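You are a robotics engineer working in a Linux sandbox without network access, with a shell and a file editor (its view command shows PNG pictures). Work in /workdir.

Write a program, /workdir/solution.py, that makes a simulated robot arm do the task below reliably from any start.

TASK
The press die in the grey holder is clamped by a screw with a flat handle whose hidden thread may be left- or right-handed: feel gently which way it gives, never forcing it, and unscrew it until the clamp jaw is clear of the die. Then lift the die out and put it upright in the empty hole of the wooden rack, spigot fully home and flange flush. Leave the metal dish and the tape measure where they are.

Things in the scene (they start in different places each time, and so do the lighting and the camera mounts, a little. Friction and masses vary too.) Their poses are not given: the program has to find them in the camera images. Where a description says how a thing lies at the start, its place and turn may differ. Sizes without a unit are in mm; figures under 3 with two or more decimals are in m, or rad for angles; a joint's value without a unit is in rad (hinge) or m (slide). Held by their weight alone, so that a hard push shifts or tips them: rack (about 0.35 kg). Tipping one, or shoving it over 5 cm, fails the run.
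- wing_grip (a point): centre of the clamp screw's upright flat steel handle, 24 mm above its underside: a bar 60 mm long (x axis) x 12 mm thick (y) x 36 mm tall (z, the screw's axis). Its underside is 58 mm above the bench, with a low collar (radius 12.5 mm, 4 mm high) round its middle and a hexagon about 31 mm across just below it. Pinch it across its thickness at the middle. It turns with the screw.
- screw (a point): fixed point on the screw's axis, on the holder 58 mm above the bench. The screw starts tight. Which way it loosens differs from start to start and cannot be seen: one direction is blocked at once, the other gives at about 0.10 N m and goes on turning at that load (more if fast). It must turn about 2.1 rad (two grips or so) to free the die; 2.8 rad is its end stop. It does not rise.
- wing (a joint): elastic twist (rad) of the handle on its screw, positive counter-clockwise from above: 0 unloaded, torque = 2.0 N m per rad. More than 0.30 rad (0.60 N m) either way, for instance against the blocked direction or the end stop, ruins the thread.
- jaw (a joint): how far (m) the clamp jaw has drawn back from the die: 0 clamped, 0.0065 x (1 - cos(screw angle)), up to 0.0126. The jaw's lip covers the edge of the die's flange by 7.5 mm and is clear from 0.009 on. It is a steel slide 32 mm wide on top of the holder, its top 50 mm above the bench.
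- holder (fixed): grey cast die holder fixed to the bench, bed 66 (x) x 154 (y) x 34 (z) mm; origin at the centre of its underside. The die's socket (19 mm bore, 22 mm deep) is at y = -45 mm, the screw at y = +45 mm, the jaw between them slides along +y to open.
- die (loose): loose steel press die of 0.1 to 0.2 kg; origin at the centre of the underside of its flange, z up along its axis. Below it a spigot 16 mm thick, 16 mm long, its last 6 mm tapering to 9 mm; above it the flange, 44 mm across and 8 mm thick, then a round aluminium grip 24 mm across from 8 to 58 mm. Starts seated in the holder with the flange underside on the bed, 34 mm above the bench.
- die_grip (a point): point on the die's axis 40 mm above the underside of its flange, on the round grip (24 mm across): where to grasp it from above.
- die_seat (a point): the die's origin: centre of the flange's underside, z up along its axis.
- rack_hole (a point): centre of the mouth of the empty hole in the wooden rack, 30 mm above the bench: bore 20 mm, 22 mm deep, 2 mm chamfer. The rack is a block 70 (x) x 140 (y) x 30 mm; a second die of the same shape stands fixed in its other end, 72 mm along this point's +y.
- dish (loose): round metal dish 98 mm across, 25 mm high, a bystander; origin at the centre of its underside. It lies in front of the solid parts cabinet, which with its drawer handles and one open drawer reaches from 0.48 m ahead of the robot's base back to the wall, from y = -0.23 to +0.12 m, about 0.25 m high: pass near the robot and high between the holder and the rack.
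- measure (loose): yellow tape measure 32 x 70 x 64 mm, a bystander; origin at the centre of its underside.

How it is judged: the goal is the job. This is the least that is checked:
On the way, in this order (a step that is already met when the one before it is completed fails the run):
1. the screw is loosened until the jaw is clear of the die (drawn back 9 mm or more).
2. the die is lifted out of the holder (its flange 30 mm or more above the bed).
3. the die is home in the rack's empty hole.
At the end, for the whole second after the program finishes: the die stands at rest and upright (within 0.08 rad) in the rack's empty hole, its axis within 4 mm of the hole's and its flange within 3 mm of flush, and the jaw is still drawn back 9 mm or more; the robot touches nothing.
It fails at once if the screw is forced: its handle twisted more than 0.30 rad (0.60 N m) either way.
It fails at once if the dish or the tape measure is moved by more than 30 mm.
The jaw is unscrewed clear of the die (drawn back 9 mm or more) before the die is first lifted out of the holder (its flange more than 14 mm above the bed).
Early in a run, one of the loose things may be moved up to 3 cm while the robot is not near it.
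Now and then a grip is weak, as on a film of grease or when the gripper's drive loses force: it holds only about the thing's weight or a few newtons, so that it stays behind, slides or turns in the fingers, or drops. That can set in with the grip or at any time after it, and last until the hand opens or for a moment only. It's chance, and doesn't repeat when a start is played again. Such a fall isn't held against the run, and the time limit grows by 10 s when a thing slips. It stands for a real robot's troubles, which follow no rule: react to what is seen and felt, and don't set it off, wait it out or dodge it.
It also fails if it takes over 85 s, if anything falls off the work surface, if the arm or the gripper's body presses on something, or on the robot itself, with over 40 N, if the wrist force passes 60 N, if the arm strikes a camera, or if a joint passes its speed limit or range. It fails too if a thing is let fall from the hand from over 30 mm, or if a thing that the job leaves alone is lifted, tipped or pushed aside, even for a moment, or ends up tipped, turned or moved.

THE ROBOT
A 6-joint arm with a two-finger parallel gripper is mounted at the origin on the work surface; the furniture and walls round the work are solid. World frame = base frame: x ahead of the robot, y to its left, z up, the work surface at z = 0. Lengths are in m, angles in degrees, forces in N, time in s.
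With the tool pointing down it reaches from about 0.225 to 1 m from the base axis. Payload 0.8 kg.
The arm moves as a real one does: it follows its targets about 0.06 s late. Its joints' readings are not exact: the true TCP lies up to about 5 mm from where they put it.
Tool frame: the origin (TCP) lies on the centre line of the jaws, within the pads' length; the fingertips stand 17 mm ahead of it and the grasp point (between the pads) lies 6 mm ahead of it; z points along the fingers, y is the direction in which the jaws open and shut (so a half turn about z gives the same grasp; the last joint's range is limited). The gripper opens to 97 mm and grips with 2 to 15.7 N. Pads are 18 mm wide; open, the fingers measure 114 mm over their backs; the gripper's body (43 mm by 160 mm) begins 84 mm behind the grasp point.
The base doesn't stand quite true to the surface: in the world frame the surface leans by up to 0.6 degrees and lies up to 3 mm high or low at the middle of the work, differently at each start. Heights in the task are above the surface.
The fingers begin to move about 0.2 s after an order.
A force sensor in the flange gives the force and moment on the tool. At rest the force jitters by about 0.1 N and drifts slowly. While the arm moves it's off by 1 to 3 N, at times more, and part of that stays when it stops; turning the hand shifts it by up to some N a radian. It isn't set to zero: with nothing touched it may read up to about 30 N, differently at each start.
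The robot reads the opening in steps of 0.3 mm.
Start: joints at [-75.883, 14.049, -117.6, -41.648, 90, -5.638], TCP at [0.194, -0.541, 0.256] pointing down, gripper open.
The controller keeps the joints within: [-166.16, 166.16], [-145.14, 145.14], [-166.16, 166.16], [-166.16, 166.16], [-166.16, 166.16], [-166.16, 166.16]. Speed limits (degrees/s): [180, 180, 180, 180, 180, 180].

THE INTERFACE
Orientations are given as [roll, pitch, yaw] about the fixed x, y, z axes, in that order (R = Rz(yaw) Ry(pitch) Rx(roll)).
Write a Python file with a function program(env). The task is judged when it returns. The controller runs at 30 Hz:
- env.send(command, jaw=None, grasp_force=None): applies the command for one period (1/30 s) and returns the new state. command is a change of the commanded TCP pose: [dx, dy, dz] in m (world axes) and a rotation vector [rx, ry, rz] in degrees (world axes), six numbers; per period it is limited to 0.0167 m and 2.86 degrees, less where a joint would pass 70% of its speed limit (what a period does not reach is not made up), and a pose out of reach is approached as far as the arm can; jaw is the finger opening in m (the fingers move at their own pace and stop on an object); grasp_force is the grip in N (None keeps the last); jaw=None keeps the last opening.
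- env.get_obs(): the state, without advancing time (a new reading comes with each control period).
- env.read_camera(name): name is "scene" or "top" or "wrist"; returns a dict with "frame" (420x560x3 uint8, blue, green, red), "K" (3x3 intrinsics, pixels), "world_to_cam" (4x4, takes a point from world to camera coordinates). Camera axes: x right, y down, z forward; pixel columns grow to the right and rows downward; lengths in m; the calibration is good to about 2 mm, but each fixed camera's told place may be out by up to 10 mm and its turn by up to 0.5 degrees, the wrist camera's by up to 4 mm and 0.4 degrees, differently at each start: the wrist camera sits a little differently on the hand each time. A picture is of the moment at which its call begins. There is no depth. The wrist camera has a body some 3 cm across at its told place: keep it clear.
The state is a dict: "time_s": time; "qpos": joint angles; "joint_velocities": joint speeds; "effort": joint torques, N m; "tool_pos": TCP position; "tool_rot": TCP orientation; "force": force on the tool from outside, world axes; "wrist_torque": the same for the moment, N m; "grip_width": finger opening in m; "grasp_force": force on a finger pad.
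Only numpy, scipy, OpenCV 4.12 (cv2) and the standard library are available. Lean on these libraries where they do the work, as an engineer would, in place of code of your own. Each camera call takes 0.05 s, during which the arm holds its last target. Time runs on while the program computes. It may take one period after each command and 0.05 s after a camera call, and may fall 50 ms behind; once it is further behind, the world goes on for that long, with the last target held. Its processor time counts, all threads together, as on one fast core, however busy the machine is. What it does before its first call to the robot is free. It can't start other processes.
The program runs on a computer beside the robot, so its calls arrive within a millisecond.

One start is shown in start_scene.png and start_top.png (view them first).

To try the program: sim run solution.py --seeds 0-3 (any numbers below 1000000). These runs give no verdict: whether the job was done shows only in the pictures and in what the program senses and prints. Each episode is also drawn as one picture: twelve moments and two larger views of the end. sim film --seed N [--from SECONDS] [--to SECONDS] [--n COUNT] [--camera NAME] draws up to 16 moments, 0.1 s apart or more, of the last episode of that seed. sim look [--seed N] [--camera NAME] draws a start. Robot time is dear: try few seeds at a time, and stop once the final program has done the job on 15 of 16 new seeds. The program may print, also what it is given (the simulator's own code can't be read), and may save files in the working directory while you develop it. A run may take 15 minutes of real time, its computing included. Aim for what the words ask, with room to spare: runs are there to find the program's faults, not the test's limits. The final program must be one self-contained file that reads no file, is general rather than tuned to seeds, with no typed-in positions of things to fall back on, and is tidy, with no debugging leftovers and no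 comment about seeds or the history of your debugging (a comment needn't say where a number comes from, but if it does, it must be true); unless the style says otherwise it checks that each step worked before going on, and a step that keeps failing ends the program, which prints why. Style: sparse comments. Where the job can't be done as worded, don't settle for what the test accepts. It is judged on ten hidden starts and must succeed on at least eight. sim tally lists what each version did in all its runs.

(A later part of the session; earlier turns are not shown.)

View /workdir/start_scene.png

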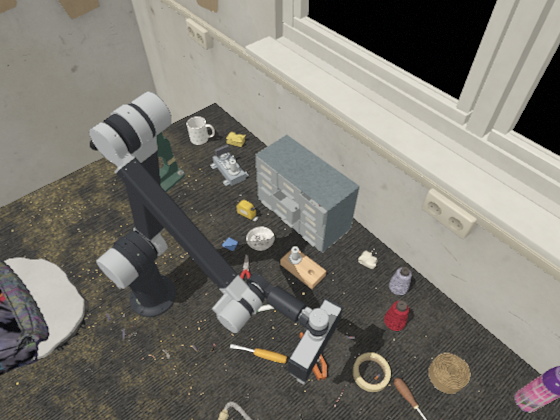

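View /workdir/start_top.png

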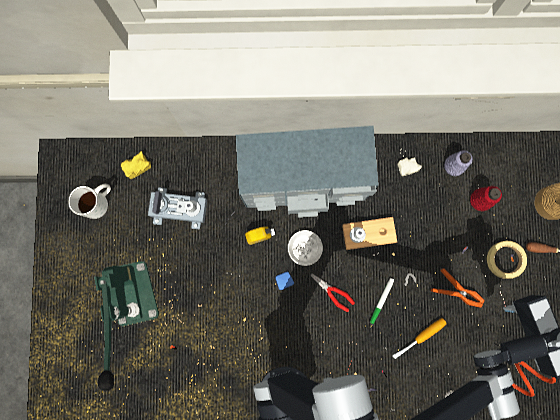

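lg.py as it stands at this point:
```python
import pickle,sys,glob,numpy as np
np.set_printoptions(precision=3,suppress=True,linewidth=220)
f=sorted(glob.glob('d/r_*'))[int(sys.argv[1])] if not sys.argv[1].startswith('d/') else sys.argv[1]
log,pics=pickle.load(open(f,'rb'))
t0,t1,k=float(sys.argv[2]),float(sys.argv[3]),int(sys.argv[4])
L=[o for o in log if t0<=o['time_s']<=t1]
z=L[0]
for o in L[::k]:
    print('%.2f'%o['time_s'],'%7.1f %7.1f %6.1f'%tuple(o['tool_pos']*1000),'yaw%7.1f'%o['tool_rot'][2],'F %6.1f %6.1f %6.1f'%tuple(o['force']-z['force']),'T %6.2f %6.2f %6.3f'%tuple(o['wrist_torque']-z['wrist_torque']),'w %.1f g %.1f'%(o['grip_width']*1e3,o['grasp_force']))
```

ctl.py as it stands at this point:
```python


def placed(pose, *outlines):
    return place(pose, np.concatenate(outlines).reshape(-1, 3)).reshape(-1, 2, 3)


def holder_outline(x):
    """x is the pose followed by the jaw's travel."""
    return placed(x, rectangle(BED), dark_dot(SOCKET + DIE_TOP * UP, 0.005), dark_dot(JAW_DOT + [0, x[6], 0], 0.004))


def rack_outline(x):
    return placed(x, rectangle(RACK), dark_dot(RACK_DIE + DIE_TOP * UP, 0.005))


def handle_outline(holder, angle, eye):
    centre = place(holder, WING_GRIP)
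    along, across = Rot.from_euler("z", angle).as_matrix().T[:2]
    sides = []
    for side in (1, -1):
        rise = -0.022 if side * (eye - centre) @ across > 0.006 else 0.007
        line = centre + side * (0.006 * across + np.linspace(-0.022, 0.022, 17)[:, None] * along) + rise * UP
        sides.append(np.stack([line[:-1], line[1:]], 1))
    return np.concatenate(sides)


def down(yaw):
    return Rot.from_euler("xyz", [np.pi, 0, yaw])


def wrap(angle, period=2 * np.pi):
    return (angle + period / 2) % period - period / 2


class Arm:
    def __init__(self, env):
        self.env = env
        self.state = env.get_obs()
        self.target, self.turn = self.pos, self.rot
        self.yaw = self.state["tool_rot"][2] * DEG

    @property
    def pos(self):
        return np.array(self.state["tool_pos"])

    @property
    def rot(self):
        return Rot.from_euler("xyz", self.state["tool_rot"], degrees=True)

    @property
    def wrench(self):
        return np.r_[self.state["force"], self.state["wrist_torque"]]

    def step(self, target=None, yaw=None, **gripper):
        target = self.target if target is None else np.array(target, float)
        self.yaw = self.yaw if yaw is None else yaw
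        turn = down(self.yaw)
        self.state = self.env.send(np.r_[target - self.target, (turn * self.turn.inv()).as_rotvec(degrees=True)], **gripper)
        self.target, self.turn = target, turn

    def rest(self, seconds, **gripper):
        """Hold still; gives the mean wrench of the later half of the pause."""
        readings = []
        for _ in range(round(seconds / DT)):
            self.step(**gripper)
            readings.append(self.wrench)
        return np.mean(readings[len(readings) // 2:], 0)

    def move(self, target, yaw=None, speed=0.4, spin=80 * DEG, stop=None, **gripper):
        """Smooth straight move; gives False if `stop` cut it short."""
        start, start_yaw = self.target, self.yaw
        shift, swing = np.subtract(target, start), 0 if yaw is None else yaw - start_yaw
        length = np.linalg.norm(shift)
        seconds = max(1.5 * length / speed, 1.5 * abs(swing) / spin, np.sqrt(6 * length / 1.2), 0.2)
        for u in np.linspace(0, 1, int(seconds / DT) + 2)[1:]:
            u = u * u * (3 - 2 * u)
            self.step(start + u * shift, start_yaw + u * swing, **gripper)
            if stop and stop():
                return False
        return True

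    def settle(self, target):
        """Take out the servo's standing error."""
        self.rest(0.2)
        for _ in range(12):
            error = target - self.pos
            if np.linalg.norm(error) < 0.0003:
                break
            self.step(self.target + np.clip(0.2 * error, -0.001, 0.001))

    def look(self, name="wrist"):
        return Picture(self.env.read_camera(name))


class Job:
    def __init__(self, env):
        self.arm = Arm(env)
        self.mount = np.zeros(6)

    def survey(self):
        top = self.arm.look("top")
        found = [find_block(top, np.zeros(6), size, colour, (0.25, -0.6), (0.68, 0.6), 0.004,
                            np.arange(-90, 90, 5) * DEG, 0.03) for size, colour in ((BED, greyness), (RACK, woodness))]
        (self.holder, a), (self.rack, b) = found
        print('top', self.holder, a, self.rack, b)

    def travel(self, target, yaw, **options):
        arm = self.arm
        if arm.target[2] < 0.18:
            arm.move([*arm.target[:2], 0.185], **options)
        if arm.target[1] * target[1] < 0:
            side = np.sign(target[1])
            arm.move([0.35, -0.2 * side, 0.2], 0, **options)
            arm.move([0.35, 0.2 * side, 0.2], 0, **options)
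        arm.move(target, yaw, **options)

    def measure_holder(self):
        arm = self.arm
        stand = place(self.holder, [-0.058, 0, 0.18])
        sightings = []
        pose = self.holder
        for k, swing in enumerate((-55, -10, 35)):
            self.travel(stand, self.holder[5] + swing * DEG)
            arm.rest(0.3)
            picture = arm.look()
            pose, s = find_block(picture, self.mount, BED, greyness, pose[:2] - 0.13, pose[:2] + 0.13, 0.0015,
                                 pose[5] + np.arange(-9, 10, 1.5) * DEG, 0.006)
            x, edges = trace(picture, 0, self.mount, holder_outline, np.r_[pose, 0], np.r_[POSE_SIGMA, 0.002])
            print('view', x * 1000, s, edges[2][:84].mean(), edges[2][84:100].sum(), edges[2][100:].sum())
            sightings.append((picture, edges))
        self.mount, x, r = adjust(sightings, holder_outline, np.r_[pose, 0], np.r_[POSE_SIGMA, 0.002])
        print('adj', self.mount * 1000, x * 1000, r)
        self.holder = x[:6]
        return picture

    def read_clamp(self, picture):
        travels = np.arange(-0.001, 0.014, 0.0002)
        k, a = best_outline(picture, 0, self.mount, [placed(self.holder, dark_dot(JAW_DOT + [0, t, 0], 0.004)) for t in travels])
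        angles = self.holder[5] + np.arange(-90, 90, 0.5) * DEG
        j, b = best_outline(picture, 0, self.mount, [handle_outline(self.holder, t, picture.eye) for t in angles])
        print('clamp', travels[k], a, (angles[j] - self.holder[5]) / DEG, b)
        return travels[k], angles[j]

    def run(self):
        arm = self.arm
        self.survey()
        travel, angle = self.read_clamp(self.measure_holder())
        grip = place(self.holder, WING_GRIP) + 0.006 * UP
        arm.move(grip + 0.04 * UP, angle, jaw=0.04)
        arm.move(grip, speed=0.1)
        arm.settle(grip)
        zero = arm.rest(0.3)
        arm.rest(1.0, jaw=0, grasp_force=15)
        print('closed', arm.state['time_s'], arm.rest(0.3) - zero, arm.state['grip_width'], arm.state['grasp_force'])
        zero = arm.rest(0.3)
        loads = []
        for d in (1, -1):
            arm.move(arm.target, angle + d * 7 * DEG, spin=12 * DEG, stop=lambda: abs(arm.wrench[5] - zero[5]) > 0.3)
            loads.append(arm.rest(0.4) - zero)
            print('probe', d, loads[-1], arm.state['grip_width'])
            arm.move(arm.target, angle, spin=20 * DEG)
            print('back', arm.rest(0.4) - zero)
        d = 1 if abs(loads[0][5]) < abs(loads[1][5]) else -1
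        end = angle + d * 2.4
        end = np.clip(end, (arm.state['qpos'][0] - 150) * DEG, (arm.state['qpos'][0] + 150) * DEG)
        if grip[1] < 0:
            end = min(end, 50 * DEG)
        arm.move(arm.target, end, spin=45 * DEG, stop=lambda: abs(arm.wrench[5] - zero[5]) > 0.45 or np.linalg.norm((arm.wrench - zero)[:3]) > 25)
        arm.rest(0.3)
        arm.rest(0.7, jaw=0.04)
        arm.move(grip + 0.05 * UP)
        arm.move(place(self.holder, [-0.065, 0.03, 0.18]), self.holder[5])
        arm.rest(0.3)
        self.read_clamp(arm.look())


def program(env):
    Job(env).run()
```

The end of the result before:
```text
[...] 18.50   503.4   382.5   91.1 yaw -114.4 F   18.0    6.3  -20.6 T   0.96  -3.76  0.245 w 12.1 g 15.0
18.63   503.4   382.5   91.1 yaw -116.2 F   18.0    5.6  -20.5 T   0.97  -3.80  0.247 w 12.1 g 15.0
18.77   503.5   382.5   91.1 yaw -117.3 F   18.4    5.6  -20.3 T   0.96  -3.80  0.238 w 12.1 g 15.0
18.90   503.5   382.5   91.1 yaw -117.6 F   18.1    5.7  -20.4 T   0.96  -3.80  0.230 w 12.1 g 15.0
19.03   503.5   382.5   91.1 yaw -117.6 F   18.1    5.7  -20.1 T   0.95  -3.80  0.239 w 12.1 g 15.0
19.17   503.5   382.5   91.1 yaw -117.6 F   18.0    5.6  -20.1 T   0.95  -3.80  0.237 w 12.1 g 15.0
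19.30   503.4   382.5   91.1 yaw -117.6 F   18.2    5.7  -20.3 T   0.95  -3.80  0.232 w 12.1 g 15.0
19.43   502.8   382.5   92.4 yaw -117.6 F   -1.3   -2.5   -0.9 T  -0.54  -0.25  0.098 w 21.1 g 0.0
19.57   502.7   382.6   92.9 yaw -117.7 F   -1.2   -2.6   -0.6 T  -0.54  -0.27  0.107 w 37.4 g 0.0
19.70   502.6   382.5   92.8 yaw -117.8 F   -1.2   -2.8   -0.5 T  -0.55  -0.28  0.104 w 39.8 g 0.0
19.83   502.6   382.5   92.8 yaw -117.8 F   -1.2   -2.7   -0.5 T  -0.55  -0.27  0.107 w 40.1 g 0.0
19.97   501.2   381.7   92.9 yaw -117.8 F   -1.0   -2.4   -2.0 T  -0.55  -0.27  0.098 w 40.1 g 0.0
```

```bash
cd /workdir; python3 - <<'E'
s=open('ctl.py').read()
a=s.index('    def settle'); b=s.index('    def look')
s=s[:a]+'''    def settle(self, target):
        """Take out most of the servo's standing error."""
        self.rest(0.3)
        self.step(self.target + np.clip(0.6 * (target - self.pos), -0.001, 0.001))

'''+s[b:]
a=s.index('    def run(self)')
s=s[:a]+'''    def force_bias(self, yaw):
        """The part of the force reading that turns with the hand."""
        return Rot.from_euler("z", yaw).apply(self.hand_bias)

    def yield_step(self, zero, yaw=None):
        force = self.arm.wrench[:3] - zero - self.force_bias(self.arm.yaw)
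        excess = force - np.clip(force, -1.5, 1.5)
        self.arm.step(self.arm.target + np.clip(1.2e-5 * excess, -2e-4, 2e-4), yaw)
        return np.linalg.norm(force)

    def twist(self, end, spin, zero):
        """Turn the held handle, giving way to side loads; stops when the torque climbs like a spring's."""
        arm = self.arm
        start, sense = arm.yaw, np.sign(end - arm.yaw)
        torques, floor, speed = [arm.wrench[5]] * 3, np.inf, 0.0
        while abs(end - arm.yaw) > 1e-6:
            left = abs(end - arm.yaw)
            speed = min(speed + 60 * DEG * DT, spin, np.sqrt(2 * 90 * DEG * left))
            force = self.yield_step(zero, arm.yaw + sense * min(speed * DT, left))
            torques.append(arm.wrench[5])
            load = -sense * np.mean(torques[-3:]) - TORQUE_DRIFT * abs(arm.yaw - start)
            floor = min(floor, load)
            if abs(arm.state["grip_width"] - 0.012) > 0.0012 or force > 30:
                return "slipped"
            if load - floor > 0.18:
                return "blocked"
        return "turned"

    def yaw_range(self, grip):
        """Hand yaws at the screw that keep the last joint in range and the camera off the cabinet."""
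        base = np.arctan2(grip[1], grip[0]) - 5 * DEG
        low, high = base - 150 * DEG, base + 150 * DEG
        for yaw in np.arange(low, high, 2 * DEG):
            x, y, _ = grip + down(yaw).apply(self.camera_offset)
            if np.hypot(max(0.48 - x, 0), max(-0.23 - y, y - 0.12, 0)) < 0.045:
                low, high = (low, min(high, yaw)) if grip[1] < 0 else (max(low, yaw), high)
        return low, high

    def turn_screw(self, angle, turned):
        arm = self.arm
        grip = place(self.holder, WING_GRIP) + 0.006 * UP
        low, high = self.yaw_range(grip)
        left = SCREW_TURN - turned
        starts = [yaw for yaw in angle + np.pi * np.arange(-2, 3) if low < yaw < high]

        def end_of(yaw):
            return np.clip(yaw + self.sense * left, low, high)

        start = max(starts, key=lambda yaw: abs(end_of(yaw) - yaw) - 0.05 * abs(yaw - arm.yaw)
                    if self.sense else min(yaw - low, high - yaw))
        arm.move(grip + 0.06 * UP, start, jaw=0.04)
        self.descend(grip)
        zero = arm.rest(0.3)[:3] - self.force_bias(start)
        arm.rest(0.4, jaw=0, grasp_force=15)
        for _ in range(15):
            self.yield_step(zero)
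        print('grip', arm.state['time_s'], start / DEG, low / DEG, high / DEG, arm.state['grip_width'], arm.state['grasp_force'])
        result = "turned"
        if not self.sense:
            for sense in (1, -1):
                result = self.twist(start + sense * 14 * DEG, 12 * DEG, zero)
                print('probe', sense, result, (arm.yaw - start) / DEG)
                if result == "turned":
                    self.sense = sense
                if result != "blocked":
                    break
                arm.move(arm.target, start, spin=30 * DEG)
                arm.rest(0.15)
        if result == "turned":
            result = self.twist(end_of(start), 45 * DEG, zero)
            print('turn', result, (arm.yaw - start) / DEG, arm.state['time_s'])
            arm.move(arm.target, arm.yaw - self.sense * (8 if result == "blocked" else 2) * DEG)
        arm.rest(0.5, jaw=0.04)
        arm.move(grip + 0.06 * UP)

    def descend(self, target):
        arm = self.arm
        zero = arm.rest(0.15)
        if not arm.move(target, speed=0.08, stop=lambda: arm.wrench[2] - zero[2] > 10):
            arm.move(arm.target + 0.05 * UP)
            raise Failure("the fingers met something on the way down")
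        arm.settle(target)

    def view(self, point, yaw):
        """Picture from straight above a point."""
        stand = point - down(yaw).apply(self.camera_offset - [0.02, 0, 0])
        self.travel([*stand[:2], 0.19], yaw)
        self.arm.rest(0.3)
        return self.arm.look()

    def unscrew(self):
        clamped, tight = travel, angle = self.read_clamp(self.measure_holder())
        for _ in range(6):
            turned = wrap(self.sense * (angle - tight) - 80 * DEG, np.pi) + 80 * DEG
            self.turn_screw(angle, turned)
            yaw = np.clip(self.arm.yaw, self.holder[5] - 60 * DEG, self.holder[5] + 60 * DEG)
            travel, angle = self.read_clamp(self.view(place(self.holder, [0, 0.03, 0]), yaw))
            if travel - clamped > 0.0102:
                return
        raise Failure("the jaw would not come clear of the die")

    def run(self):
        arm = self.arm
        self.survey()
        self.unscrew()
        grip = place(self.holder, SOCKET) + 0.046 * UP
        arm.move(grip + 0.06 * UP, 0, jaw=0.045)
        self.descend(grip)
        zero = arm.rest(0.3)
        arm.rest(0.7, jaw=0, grasp_force=15)
        arm.look()
        arm.move(grip + 0.035 * UP, speed=0.06, stop=lambda: np.linalg.norm((arm.wrench - zero)[:3]) > 30)
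        arm.move([*grip[:2], 0.19])
        print('lifted', arm.state['time_s'], arm.rest(0.3) - zero, arm.state['grip_width'], arm.state['grasp_force'])
        arm.look()
        picture = self.view(self.rack[:3], 0)
        print('carried', arm.state['time_s'], arm.rest(0.1) - zero, arm.state['grip_width'], arm.state['grasp_force'])
        pose, s = find_block(picture, self.mount, RACK, woodness, self.rack[:2] - 0.14, self.rack[:2] + 0.14, 0.0015,
                             self.rack[5] + np.arange(-15, 16, 1.5) * DEG, 0.006)
        self.rack, edges = trace(picture, 2, self.mount, rack_outline, pose, POSE_SIGMA)
        print('rack', self.rack * 1000, s, edges[2][:84].mean(), edges[2][84:].sum())
        home = place(self.rack, RACK_HOLE) + 0.046 * UP
        arm.move(home + 0.035 * UP)
        arm.settle(home + 0.035 * UP)
        zero = arm.rest(0.3)
        arm.look()
        arm.move(arm.target - 0.045 * UP, speed=0.03, stop=lambda: arm.wrench[2] - zero[2] > 5)
        print('down', (arm.pos - home) * 1000, arm.rest(0.2) - zero)
        arm.rest(0.6, jaw=0.045)
        arm.move(home + 0.06 * UP)
        self.view(self.rack[:3], 0)


def program(env):
    Job(env).run()
'''
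s=s.replace('''        self.mount = np.zeros(6)
''','''        self.mount = np.zeros(6)
        self.sense = 0
        self.camera_offset = self.arm.rot.inv().apply(self.arm.look().eye - self.arm.pos)
''')
s=s.replace('''        sightings = []
''','''        sightings, turns, forces = [], [], []
''').replace('''            arm.rest(0.3)
            picture = arm.look()
''','''            forces.append(arm.rest(0.3)[:3])
            turns.append(np.c_[Rot.from_euler("z", arm.yaw).as_matrix()[:, :2], np.eye(3)])
            picture = arm.look()
''').replace('''        self.holder = x[:6]
''','''        self.holder = x[:6]
        self.hand_bias = np.r_[np.linalg.lstsq(np.vstack(turns), np.concatenate(forces), rcond=None)[0][:2], 0]
''')
s="\nSCREW_TURN = 2.52\nTORQUE_DRIFT = 0.3\n"+s
open('ctl.py','w').write(s)
E
cat vis.py ctl.py wrap.py > dev.py; sim run dev.py --seeds 2-5
```

```text
seed 2: ran (44.77 s, 0.13 s of it while the program computed)
  peaks (forces smoothed over 0.04 s; joint_speed as a share of its limit): {'wrist_N': 14.49, 'joint_speed': 0.51}
  printed:
    top [0.514 0.34  0.    0.    0.    0.   ] 0.6632671356201172 [ 0.458 -0.332  0.     0.     0.    -0.262] 0.7859634757041931
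    view [498.745 340.864   4.736  11.882   0.399 -25.657  -0.741] 0.47990065813064575 0.8214285714285714 16 13
    view [498.469 337.405   3.474   6.744  -0.208 -25.312  -0.597] 0.5996493101119995 0.9285714285714286 16 14
    view [500.765 334.914   3.582   5.718  -3.281 -25.691  -0.47 ] 0.5532771348953247 0.6785714285714286 16 14
    adj [ 1.834  2.142 -0.381 -6.655  0.709 -0.133] [502.818 338.861   2.551   8.288  -6.388 -26.107  -0.507] 0.28717834360084943
    clamp -0.0006000000000000001 0.1454466 0.0 0.10125726
    grip 10.5167 -1.4958024910758028 -117.7249940351174 182.2750059648826 0.012110000000000001 14.963531792163849
    probe 1 blocked 9.399999999999997
    probe -1 turned -14.000000000000002
    turn turned -116.22919154404158 16.15
    clamp 0.008799999999999999 0.13764387 68.0 0.12275675
    grip 24.5 66.50419750892421 -117.7249940351174 182.2750059648826 0.012110000000000001 14.939003884792328
    turn turned -32.38536437296746 25.7667
    clamp 0.0108 0.14843161 38.5 0.1435601
    lifted 33.3667 [-0.189  0.442 -1.742  0.009 -0.004 -0.002] 0.023528 14.969556033611298
    carried 37.4167 [ 0.041  0.757 -1.308 -0.002 -0.008  0.003] 0.023528 14.969155043363571
    rack [ 470.337 -322.161   -0.917   11.31    -9.962 -252.231] 0.9109673500061035 1.0 16
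    down [ 0.806 -0.376 -0.725] [-1.182  0.805 10.484  0.251  0.238  0.004]
    d/r_1799217546740.pk
seed 3: ran (40.49 s, 0.12 s of it while the program computed)
  peaks (forces smoothed over 0.04 s; joint_speed as a share of its limit): {'wrist_N': 11.84, 'joint_speed': 0.52}
  printed:
    top [ 0.486 -0.416  0.     0.     0.     0.262] 0.6988328099250793 [ 0.49   0.28   0.     0.     0.    -0.175] 0.7813276648521423
    view [ 487.824 -404.737    5.425   13.912  -17.366  232.838   -1.071] 0.41287246346473694 0.75 16 15
    view [ 488.193 -406.04     0.614    1.023  -12.539  231.214   -0.005] 0.5466773509979248 0.8690476190476191 16 15
    view [ 488.946 -406.31     0.302   -0.553  -12.869  231.955   -0.138] 0.5352374315261841 0.7380952380952381 16 15
    adj [  2.472  -4.291  -1.476 -19.619  -6.037  -2.901] [ 489.58  -405.045    0.898   -1.867  -28.556  230.605   -0.316] 0.6872744099147416
    clamp 0.00019999999999999987 0.15 0.0 0.1022053
    grip 7.675 13.212704169135927 -192.16740990896696 107.83259009103303 0.012110000000000001 14.992980659008026
    probe 1 turned 14.000000000000002
    turn turned 94.61988592189711 11.3417
    clamp 0.005999999999999999 0.1496636 -88.0 0.11454887
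    grip 19.6583 -74.78729583086407 -192.16740990896696 107.83259009103303 0.012110000000000001 14.894506931304932
    turn turned 52.38536437296744 21.3917
    clamp 0.0114 0.095285684 -38.5 0.08362615
    lifted 28.9917 [-0.2   -0.    -2.376  0.004  0.005  0.004] 0.023528 14.999584704637527
    carried 33.1417 [-0.097 -0.209 -1.639  0.011 -0.002 -0.003] 0.023528 15.000174343585968
    rack [ 512.364  284.954    3.001   12.901  -27.875 -186.   ] 0.8724424839019775 0.9880952380952381 16
    down [ 1.197 -0.292  0.413] [-2.855 -1.646 13.823 -0.184  0.554  0.04 ]
    d/r_1799217542668.pk
seed 4: ran (45.48 s, 0.07 s of it while the program computed)
  peaks (forces smoothed over 0.04 s; joint_speed as a share of its limit): {'wrist_N': 14.46, 'joint_speed': 0.46}
  printed:
    top [ 0.582  0.272  0.     0.     0.    -0.175] 0.7133126854896545 [ 0.458 -0.424  0.     0.     0.    -0.175] 0.7653379440307617
    view [ 589.612  275.737    4.017   11.042    3.766 -168.67    -0.778] 0.4797050654888153 0.7738095238095238 16 16
    view [ 589.922  274.71     0.975    1.884    6.98  -169.296   -0.338] 0.5597054362297058 0.8571428571428571 16 16
    view [ 590.535  274.443    0.861   -0.305    7.184 -169.527   -0.326] 0.5470378398895264 0.75 16 16
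    adj [  2.053  -3.119  -1.35  -13.568  -3.934  -1.841] [ 590.926  275.385    0.944   -0.409   -3.529 -170.204   -0.414] 0.4486083812579135
    clamp -0.0002000000000000001 0.14689744 0.0 0.11442883
    grip 10.625 -9.751982776363567 -126.87238357154588 173.12761642845413 0.012110000000000001 14.997589141130447
    probe 1 blocked 10.2
    probe -1 turned -14.0
    turn turned -117.12040079518232 16.3917
    clamp 0.008399999999999998 0.07950291 71.5 0.033743422
    grip 24.8083 61.74801722363644 -126.87238357154588 173.12761642845413 0.012456 14.368112683296204
    turn turned -35.885364372967445 26.175
    clamp 0.011 0.14669666 38.0 0.08563929
    lifted 33.675 [ 0.367  0.103 -1.597 -0.006 -0.003  0.006] 0.023528 14.999957531690598
    carried 38.0917 [-0.063  0.183 -1.701  0.001 -0.013  0.009] 0.023528 14.99991551041603
    rack [ 491.33  -436.8      3.364   -0.371  -10.577 -172.795] 0.7754973769187927 0.8809523809523809 16
    down [ 0.506 -0.195 -0.084] [-0.724  0.757  8.048  0.231  0.156  0.005]
    d/r_1799217549754.pk
seed 5: ran (41.3 s, 0.07 s of it while the program computed)
  peaks (forces smoothed over 0.04 s; joint_speed as a share of its limit): {'wrist_N': 10.43, 'joint_speed': 0.48}
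  printed:
    top [ 0.45  -0.376  0.     0.     0.    -0.436] 0.7155725955963135 [ 0.442  0.372  0.     0.     0.    -0.262] 0.7018347978591919
    view [ 455.494 -378.086   -2.709    8.178    0.378 -370.298   -0.237] 0.4995410144329071 0.75 16 16
    view [ 457.737 -378.644   -3.298    6.514   -0.61  -370.059   -0.108] 0.6189895868301392 0.8333333333333334 16 16
    view [ 459.675 -377.497   -3.172    4.96    -1.606 -370.356   -0.226] 0.5551667213439941 0.75 16 16
    adj [ 1.806 -2.838  0.05  -2.223  0.948 -0.282] [ 457.291 -375.768   -2.288    6.983   -2.365 -370.867   -0.18 ] 0.2283627936887373
    clamp -0.0002000000000000001 0.14901698 -0.5000000000000007 0.12697169
    grip 7.6167 -21.749124414843866 -190.23862429776236 37.761375702237956 0.012110000000000001 14.972609728574753
    probe 1 turned 14.0
    turn turned 59.51050011708182 10.4833
    clamp 0.0017999999999999995 0.15 56.50000000000001 0.14102244
    grip 19.4333 -144.74912441484386 -190.23862429776236 37.761375702237956 0.012110000000000001 15.00107154250145
    turn turned 87.38536437296744 21.9333
    clamp 0.011799999999999998 0.14230621 -38.99999999999999 0.12510179
    lifted 29.9333 [ 0.111  0.347 -1.592 -0.    -0.014 -0.007] 0.023528 14.992997199296951
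    carried 34.1167 [-0.017  0.181 -1.116 -0.004  0.012  0.003] 0.023528 14.99271959066391
    rack [ 412.788  390.563    4.775   16.772    1.32  -256.811] 0.6256084442138672 0.9761904761904762 16
    down [ 0.301 -0.555 -0.14 ] [-1.693 -2.121 11.395 -0.204  0.33   0.026]
    d/r_1799217546388.pk
seed 2 drawn, picture: /workdir/pics/film_10_2.png
seed 3 drawn, picture: /workdir/pics/film_10_3.png
seed 4 drawn, picture: /workdir/pics/film_10_4.png
seed 5 drawn, picture: /workdir/pics/film_10_5.png
4 run
```

View /workdir/pics/film_10_3.png

```bash
cd /workdir; cat > pm.py <<'E'
import pickle,sys,cv2,numpy as np
I=[]
for f in sys.argv[1:]:
    log,pics=pickle.load(open(f,'rb'))
    for n,c,o in pics[1:]:
        im=c['frame'].copy(); cv2.putText(im,'%s %.1f'%(n,o['time_s']),(5,20),0,.6,(0,255,255),2); I.append(im)
    while len(I)%4: I.append(I[0]*0)
m=np.vstack([np.hstack(I[i:i+4]) for i in range(0,len(I),4)])
cv2.imwrite('m.png',cv2.resize(m,None,fx=.8,fy=.8,interpolation=cv2.INTER_AREA))
E
python3 pm.py d/r_1799217542668.pk d/r_1799217549754.pk; python3 lg.py d/r_1799217542668.pk 1.2 3.4 2; python3 lg.py d/r_1799217549754.pk 23.4 27 3
```

View /workdir/m.png

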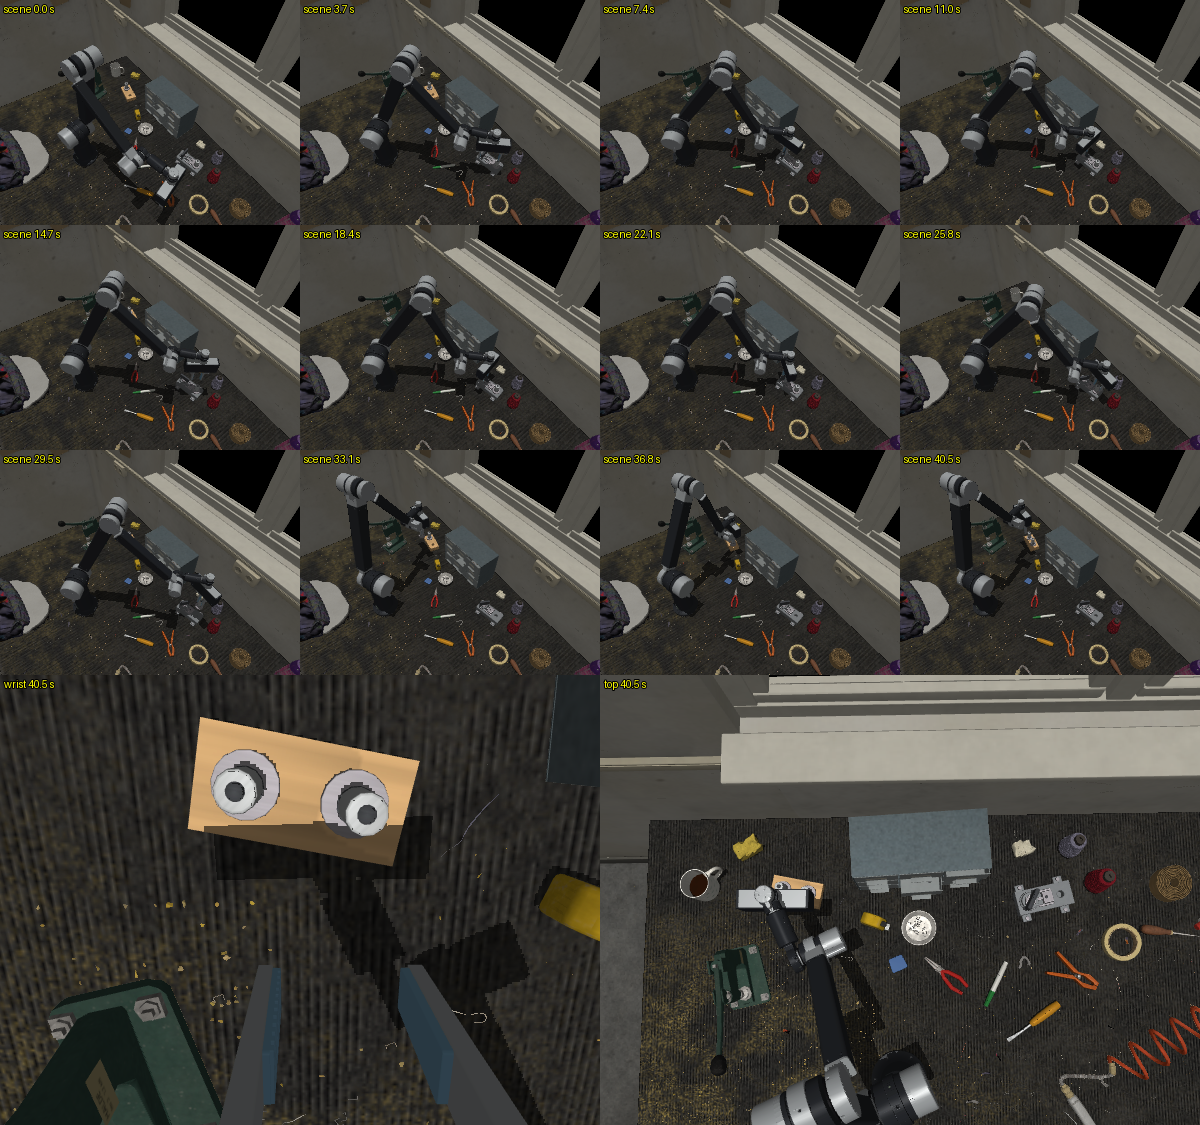

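```text
1.20   421.7  -433.1  184.1 yaw  -41.0 F    0.0    0.0    0.0 T   0.00   0.00  0.000 w 96.5 g 0.0
1.27   427.7  -430.9  182.0 yaw  -40.2 F    0.5    0.6    0.9 T   0.00  -0.01  0.010 w 96.5 g 0.0
1.33   429.7  -430.4  181.2 yaw  -40.0 F    0.1    0.1    0.6 T  -0.00   0.01  0.008 w 96.5 g 0.0
1.40   429.8  -430.7  181.2 yaw  -40.0 F    0.0    0.1    0.6 T  -0.02   0.03  0.006 w 96.5 g 0.0
1.47   429.9  -430.8  181.4 yaw  -40.0 F   -0.2    0.0    0.6 T  -0.01   0.03  0.010 w 96.5 g 0.0
1.53   430.1  -430.9  181.5 yaw  -40.0 F   -0.2   -0.2    0.7 T  -0.03   0.03  0.005 w 96.5 g 0.0
1.65   430.2  -431.2  181.5 yaw  -39.9 F   -0.7    0.1    0.8 T  -0.02   0.03  0.007 w 96.5 g 0.0
1.72   430.2  -431.2  181.0 yaw  -39.3 F   -0.0   -0.1    1.4 T  -0.01   0.03  0.001 w 96.5 g 0.0
1.78   430.2  -431.1  180.8 yaw  -37.5 F   -0.1    0.0    0.5 T  -0.02   0.03  0.010 w 96.5 g 0.0
1.85   430.2  -431.1  180.7 yaw  -34.6 F   -0.4   -0.9    0.9 T  -0.01   0.03  0.004 w 96.5 g 0.0
1.92   430.2  -431.1  180.7 yaw  -30.8 F   -0.1   -0.6   -0.2 T  -0.03   0.03  0.000 w 96.5 g 0.0
1.98   430.2  -431.1  180.7 yaw  -26.3 F    0.1   -0.0    0.7 T  -0.01   0.03 -0.004 w 96.5 g 0.0
2.05   430.2  -431.2  180.7 yaw  -21.3 F   -1.8    0.2    0.6 T  -0.01   0.04 -0.006 w 96.5 g 0.0
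2.12   430.2  -431.2  180.7 yaw  -16.2 F   -1.7   -0.3    1.4 T  -0.02   0.04 -0.007 w 96.5 g 0.0
2.18   430.3  -431.2  180.8 yaw  -11.1 F   -1.1    0.1    0.2 T  -0.01   0.04 -0.012 w 96.5 g 0.0
2.25   430.3  -431.2  180.8 yaw   -6.4 F   -0.6    0.2    1.0 T  -0.02   0.04 -0.014 w 96.5 g 0.0
2.32   430.3  -431.2  180.8 yaw   -2.1 F   -0.4   -0.4    0.3 T  -0.02   0.04 -0.024 w 96.5 g 0.0
2.38   430.3  -431.2  180.8 yaw    1.3 F   -1.7    0.4    1.5 T  -0.02   0.04 -0.028 w 96.5 g 0.0
2.45   430.3  -431.3  180.8 yaw    3.7 F   -1.5   -0.4    0.7 T  -0.01   0.05 -0.025 w 96.5 g 0.0
2.52   430.4  -431.2  180.8 yaw    4.8 F   -1.7   -0.2    0.7 T  -0.01   0.04 -0.042 w 96.5 g 0.0
2.58   430.5  -431.2  180.9 yaw    5.0 F   -1.4   -0.2    0.4 T  -0.01   0.04 -0.031 w 96.5 g 0.0
2.65   430.5  -431.2  180.9 yaw    5.1 F   -1.3    0.1    0.5 T  -0.01   0.04 -0.026 w 96.5 g 0.0
2.72   430.5  -431.2  180.9 yaw    5.1 F   -1.6    0.1    0.6 T  -0.02   0.05 -0.029 w 96.5 g 0.0
2.78   430.6  -431.2  180.9 yaw    5.1 F   -1.5   -0.1    0.6 T  -0.03   0.05 -0.035 w 96.5 g 0.0
2.90   430.6  -431.2  180.9 yaw    5.3 F   -1.5   -0.1    0.4 T  -0.03   0.04 -0.041 w 96.5 g 0.0
2.97   430.6  -431.2  181.0 yaw    6.4 F   -1.0   -0.4   -0.1 T  -0.02   0.05 -0.037 w 96.5 g 0.0
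3.03   430.7  -431.2  181.0 yaw    8.8 F   -1.6   -0.5    0.2 T  -0.02   0.05 -0.038 w 96.5 g 0.0
3.10   430.7  -431.2  181.0 yaw   12.2 F   -2.9   -0.6    0.4 T  -0.02   0.04 -0.045 w 96.5 g 0.0
3.17   430.7  -431.2  181.0 yaw   16.4 F   -1.7    0.1    0.3 T  -0.02   0.04 -0.044 w 96.5 g 0.0
3.23   430.8  -431.3  181.1 yaw   21.2 F   -1.7   -1.0    0.5 T  -0.02   0.07 -0.038 w 96.5 g 0.0
3.30   430.8  -431.3  181.1 yaw   26.2 F   -1.3   -0.8    0.4 T  -0.02   0.06 -0.047 w 96.5 g 0.0
3.37   430.8  -431.3  181.1 yaw   31.4 F   -2.4   -1.1   -0.3 T  -0.03   0.06 -0.051 w 96.5 g 0.0
23.41   598.4   319.3   89.3 yaw   61.7 F    0.0    0.0    0.0 T   0.00   0.00  0.000 w 40.1 g 0.0
23.51   598.4   319.3   89.3 yaw   61.7 F    0.2    0.1   -0.1 T  -0.00   0.01  0.004 w 40.1 g 0.0
23.61   598.4   319.3   89.3 yaw   61.7 F    0.1    0.0    0.0 T  -0.01   0.01  0.005 w 40.1 g 0.0
23.71   598.4   319.3   89.3 yaw   61.7 F   -0.1   -0.1    0.0 T   0.01   0.02  0.006 w 40.1 g 0.0
23.81   598.4   319.3   89.3 yaw   61.7 F   -0.1   -0.0   -0.0 T  -0.00   0.01  0.007 w 40.1 g 0.0
23.91   598.4   319.3   89.3 yaw   61.7 F    0.1    0.1    0.1 T   0.00   0.01  0.006 w 40.1 g 0.0
24.01   598.4   319.3   89.3 yaw   61.7 F    0.0    0.2    0.0 T  -0.01   0.01  0.005 w 40.1 g 0.0
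24.11   598.4   319.3   89.3 yaw   61.7 F    0.1    0.1    0.0 T  -0.00   0.02  0.003 w 40.1 g 0.0
24.21   598.4   319.3   89.3 yaw   61.7 F   -0.1   -0.1    0.1 T  -0.00   0.00 -0.002 w 30.8 g 0.0
24.31   598.4   319.3   89.3 yaw   61.7 F    0.0    0.1    0.1 T  -0.01   0.01 -0.000 w 16.6 g 0.0
24.41   599.1   318.8   89.5 yaw   61.7 F    9.3    0.3   -8.6 T  -0.03  -1.64 -0.064 w 12.5 g 14.4
24.51   599.2   318.9   89.5 yaw   61.7 F    7.8   -0.1   -4.4 T  -0.13  -1.30 -0.065 w 12.5 g 14.4
24.61   599.2   318.9   89.5 yaw   61.7 F    7.4   -0.4   -3.7 T  -0.17  -1.21 -0.068 w 12.5 g 14.4
24.71   599.2   318.9   89.4 yaw   61.7 F    6.9   -0.4   -2.7 T  -0.19  -1.17 -0.073 w 12.5 g 14.4
24.81   599.2   318.9   89.4 yaw   61.7 F    7.0   -0.7   -1.9 T  -0.20  -1.13 -0.064 w 12.5 g 14.4
24.91   599.2   318.9   89.4 yaw   61.6 F    6.8   -0.9   -2.0 T  -0.19  -1.14 -0.065 w 12.5 g 14.3
25.01   599.3   318.9   89.4 yaw   60.9 F    7.5   -0.6   -1.3 T  -0.05  -1.35 -0.064 w 12.5 g 14.5
25.11   599.3   319.0   89.4 yaw   59.7 F    8.6   -0.4   -1.4 T   0.05  -1.43 -0.054 w 12.1 g 14.7
25.21   599.4   319.1   89.4 yaw   57.8 F    7.8    1.0   -1.4 T   0.07  -1.27 -0.009 w 12.1 g 14.9
25.31   599.6   319.1   89.3 yaw   55.3 F    6.6   -0.3   -0.8 T   0.02  -1.13  0.070 w 12.1 g 15.0
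25.41   599.6   319.1   89.3 yaw   52.3 F    6.1   -0.5   -0.3 T  -0.12  -1.06  0.136 w 12.1 g 15.0
25.51   599.7   319.1   89.3 yaw   48.6 F    5.3   -3.0    0.1 T  -0.29  -0.99  0.131 w 12.1 g 15.0
25.61   599.8   318.9   89.3 yaw   44.3 F    5.3   -2.1    0.4 T  -0.22  -0.83  0.133 w 12.1 g 15.0
25.71   599.9   318.9   89.3 yaw   39.8 F    4.6   -2.5    0.7 T  -0.30  -0.74  0.136 w 12.1 g 15.0
25.81   600.0   318.8   89.3 yaw   35.4 F    3.5   -3.2    1.6 T  -0.39  -0.66  0.143 w 12.1 g 15.0
25.91   600.0   318.8   89.3 yaw   31.6 F    3.7   -3.5    1.9 T  -0.44  -0.60  0.132 w 12.1 g 15.0
26.01   600.1   318.7   89.3 yaw   28.8 F    2.4   -3.6    2.7 T  -0.47  -0.51  0.126 w 12.1 g 15.0
26.11   600.1   318.7   89.3 yaw   26.9 F    2.6   -4.2    2.7 T  -0.51  -0.48  0.133 w 12.1 g 15.0
26.21   600.3   318.7   89.3 yaw   26.1 F   -0.3   -5.5    4.6 T  -0.76   0.01  0.126 w 12.1 g 15.0
26.31   600.4   318.8   89.2 yaw   26.4 F   -2.7   -6.5    7.0 T  -0.95   0.50  0.105 w 12.1 g 15.0
26.41   600.4   318.8   89.2 yaw   27.4 F   -3.1   -6.2    7.0 T  -0.91   0.53  0.067 w 12.1 g 15.0
26.51   600.4   318.8   89.2 yaw   27.7 F   -3.2   -5.9    7.4 T  -0.90   0.54  0.059 w 12.1 g 15.0
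26.61   600.4   318.8   89.2 yaw   27.7 F   -2.9   -6.0    7.4 T  -0.90   0.54  0.066 w 12.1 g 15.0
26.71   599.7   319.1   88.0 yaw   27.7 F   -0.8   -1.1   -0.3 T  -0.02   0.03  0.019 w 21.1 g 0.0
26.81   599.6   318.9   87.3 yaw   27.8 F   -1.1   -1.5   -0.5 T  -0.05   0.02  0.022 w 34.9 g 0.0
26.91   600.4   319.3   87.8 yaw   27.8 F   -1.2   -1.0   -0.2 T  -0.04  -0.01  0.025 w 39.4 g 0.0
```

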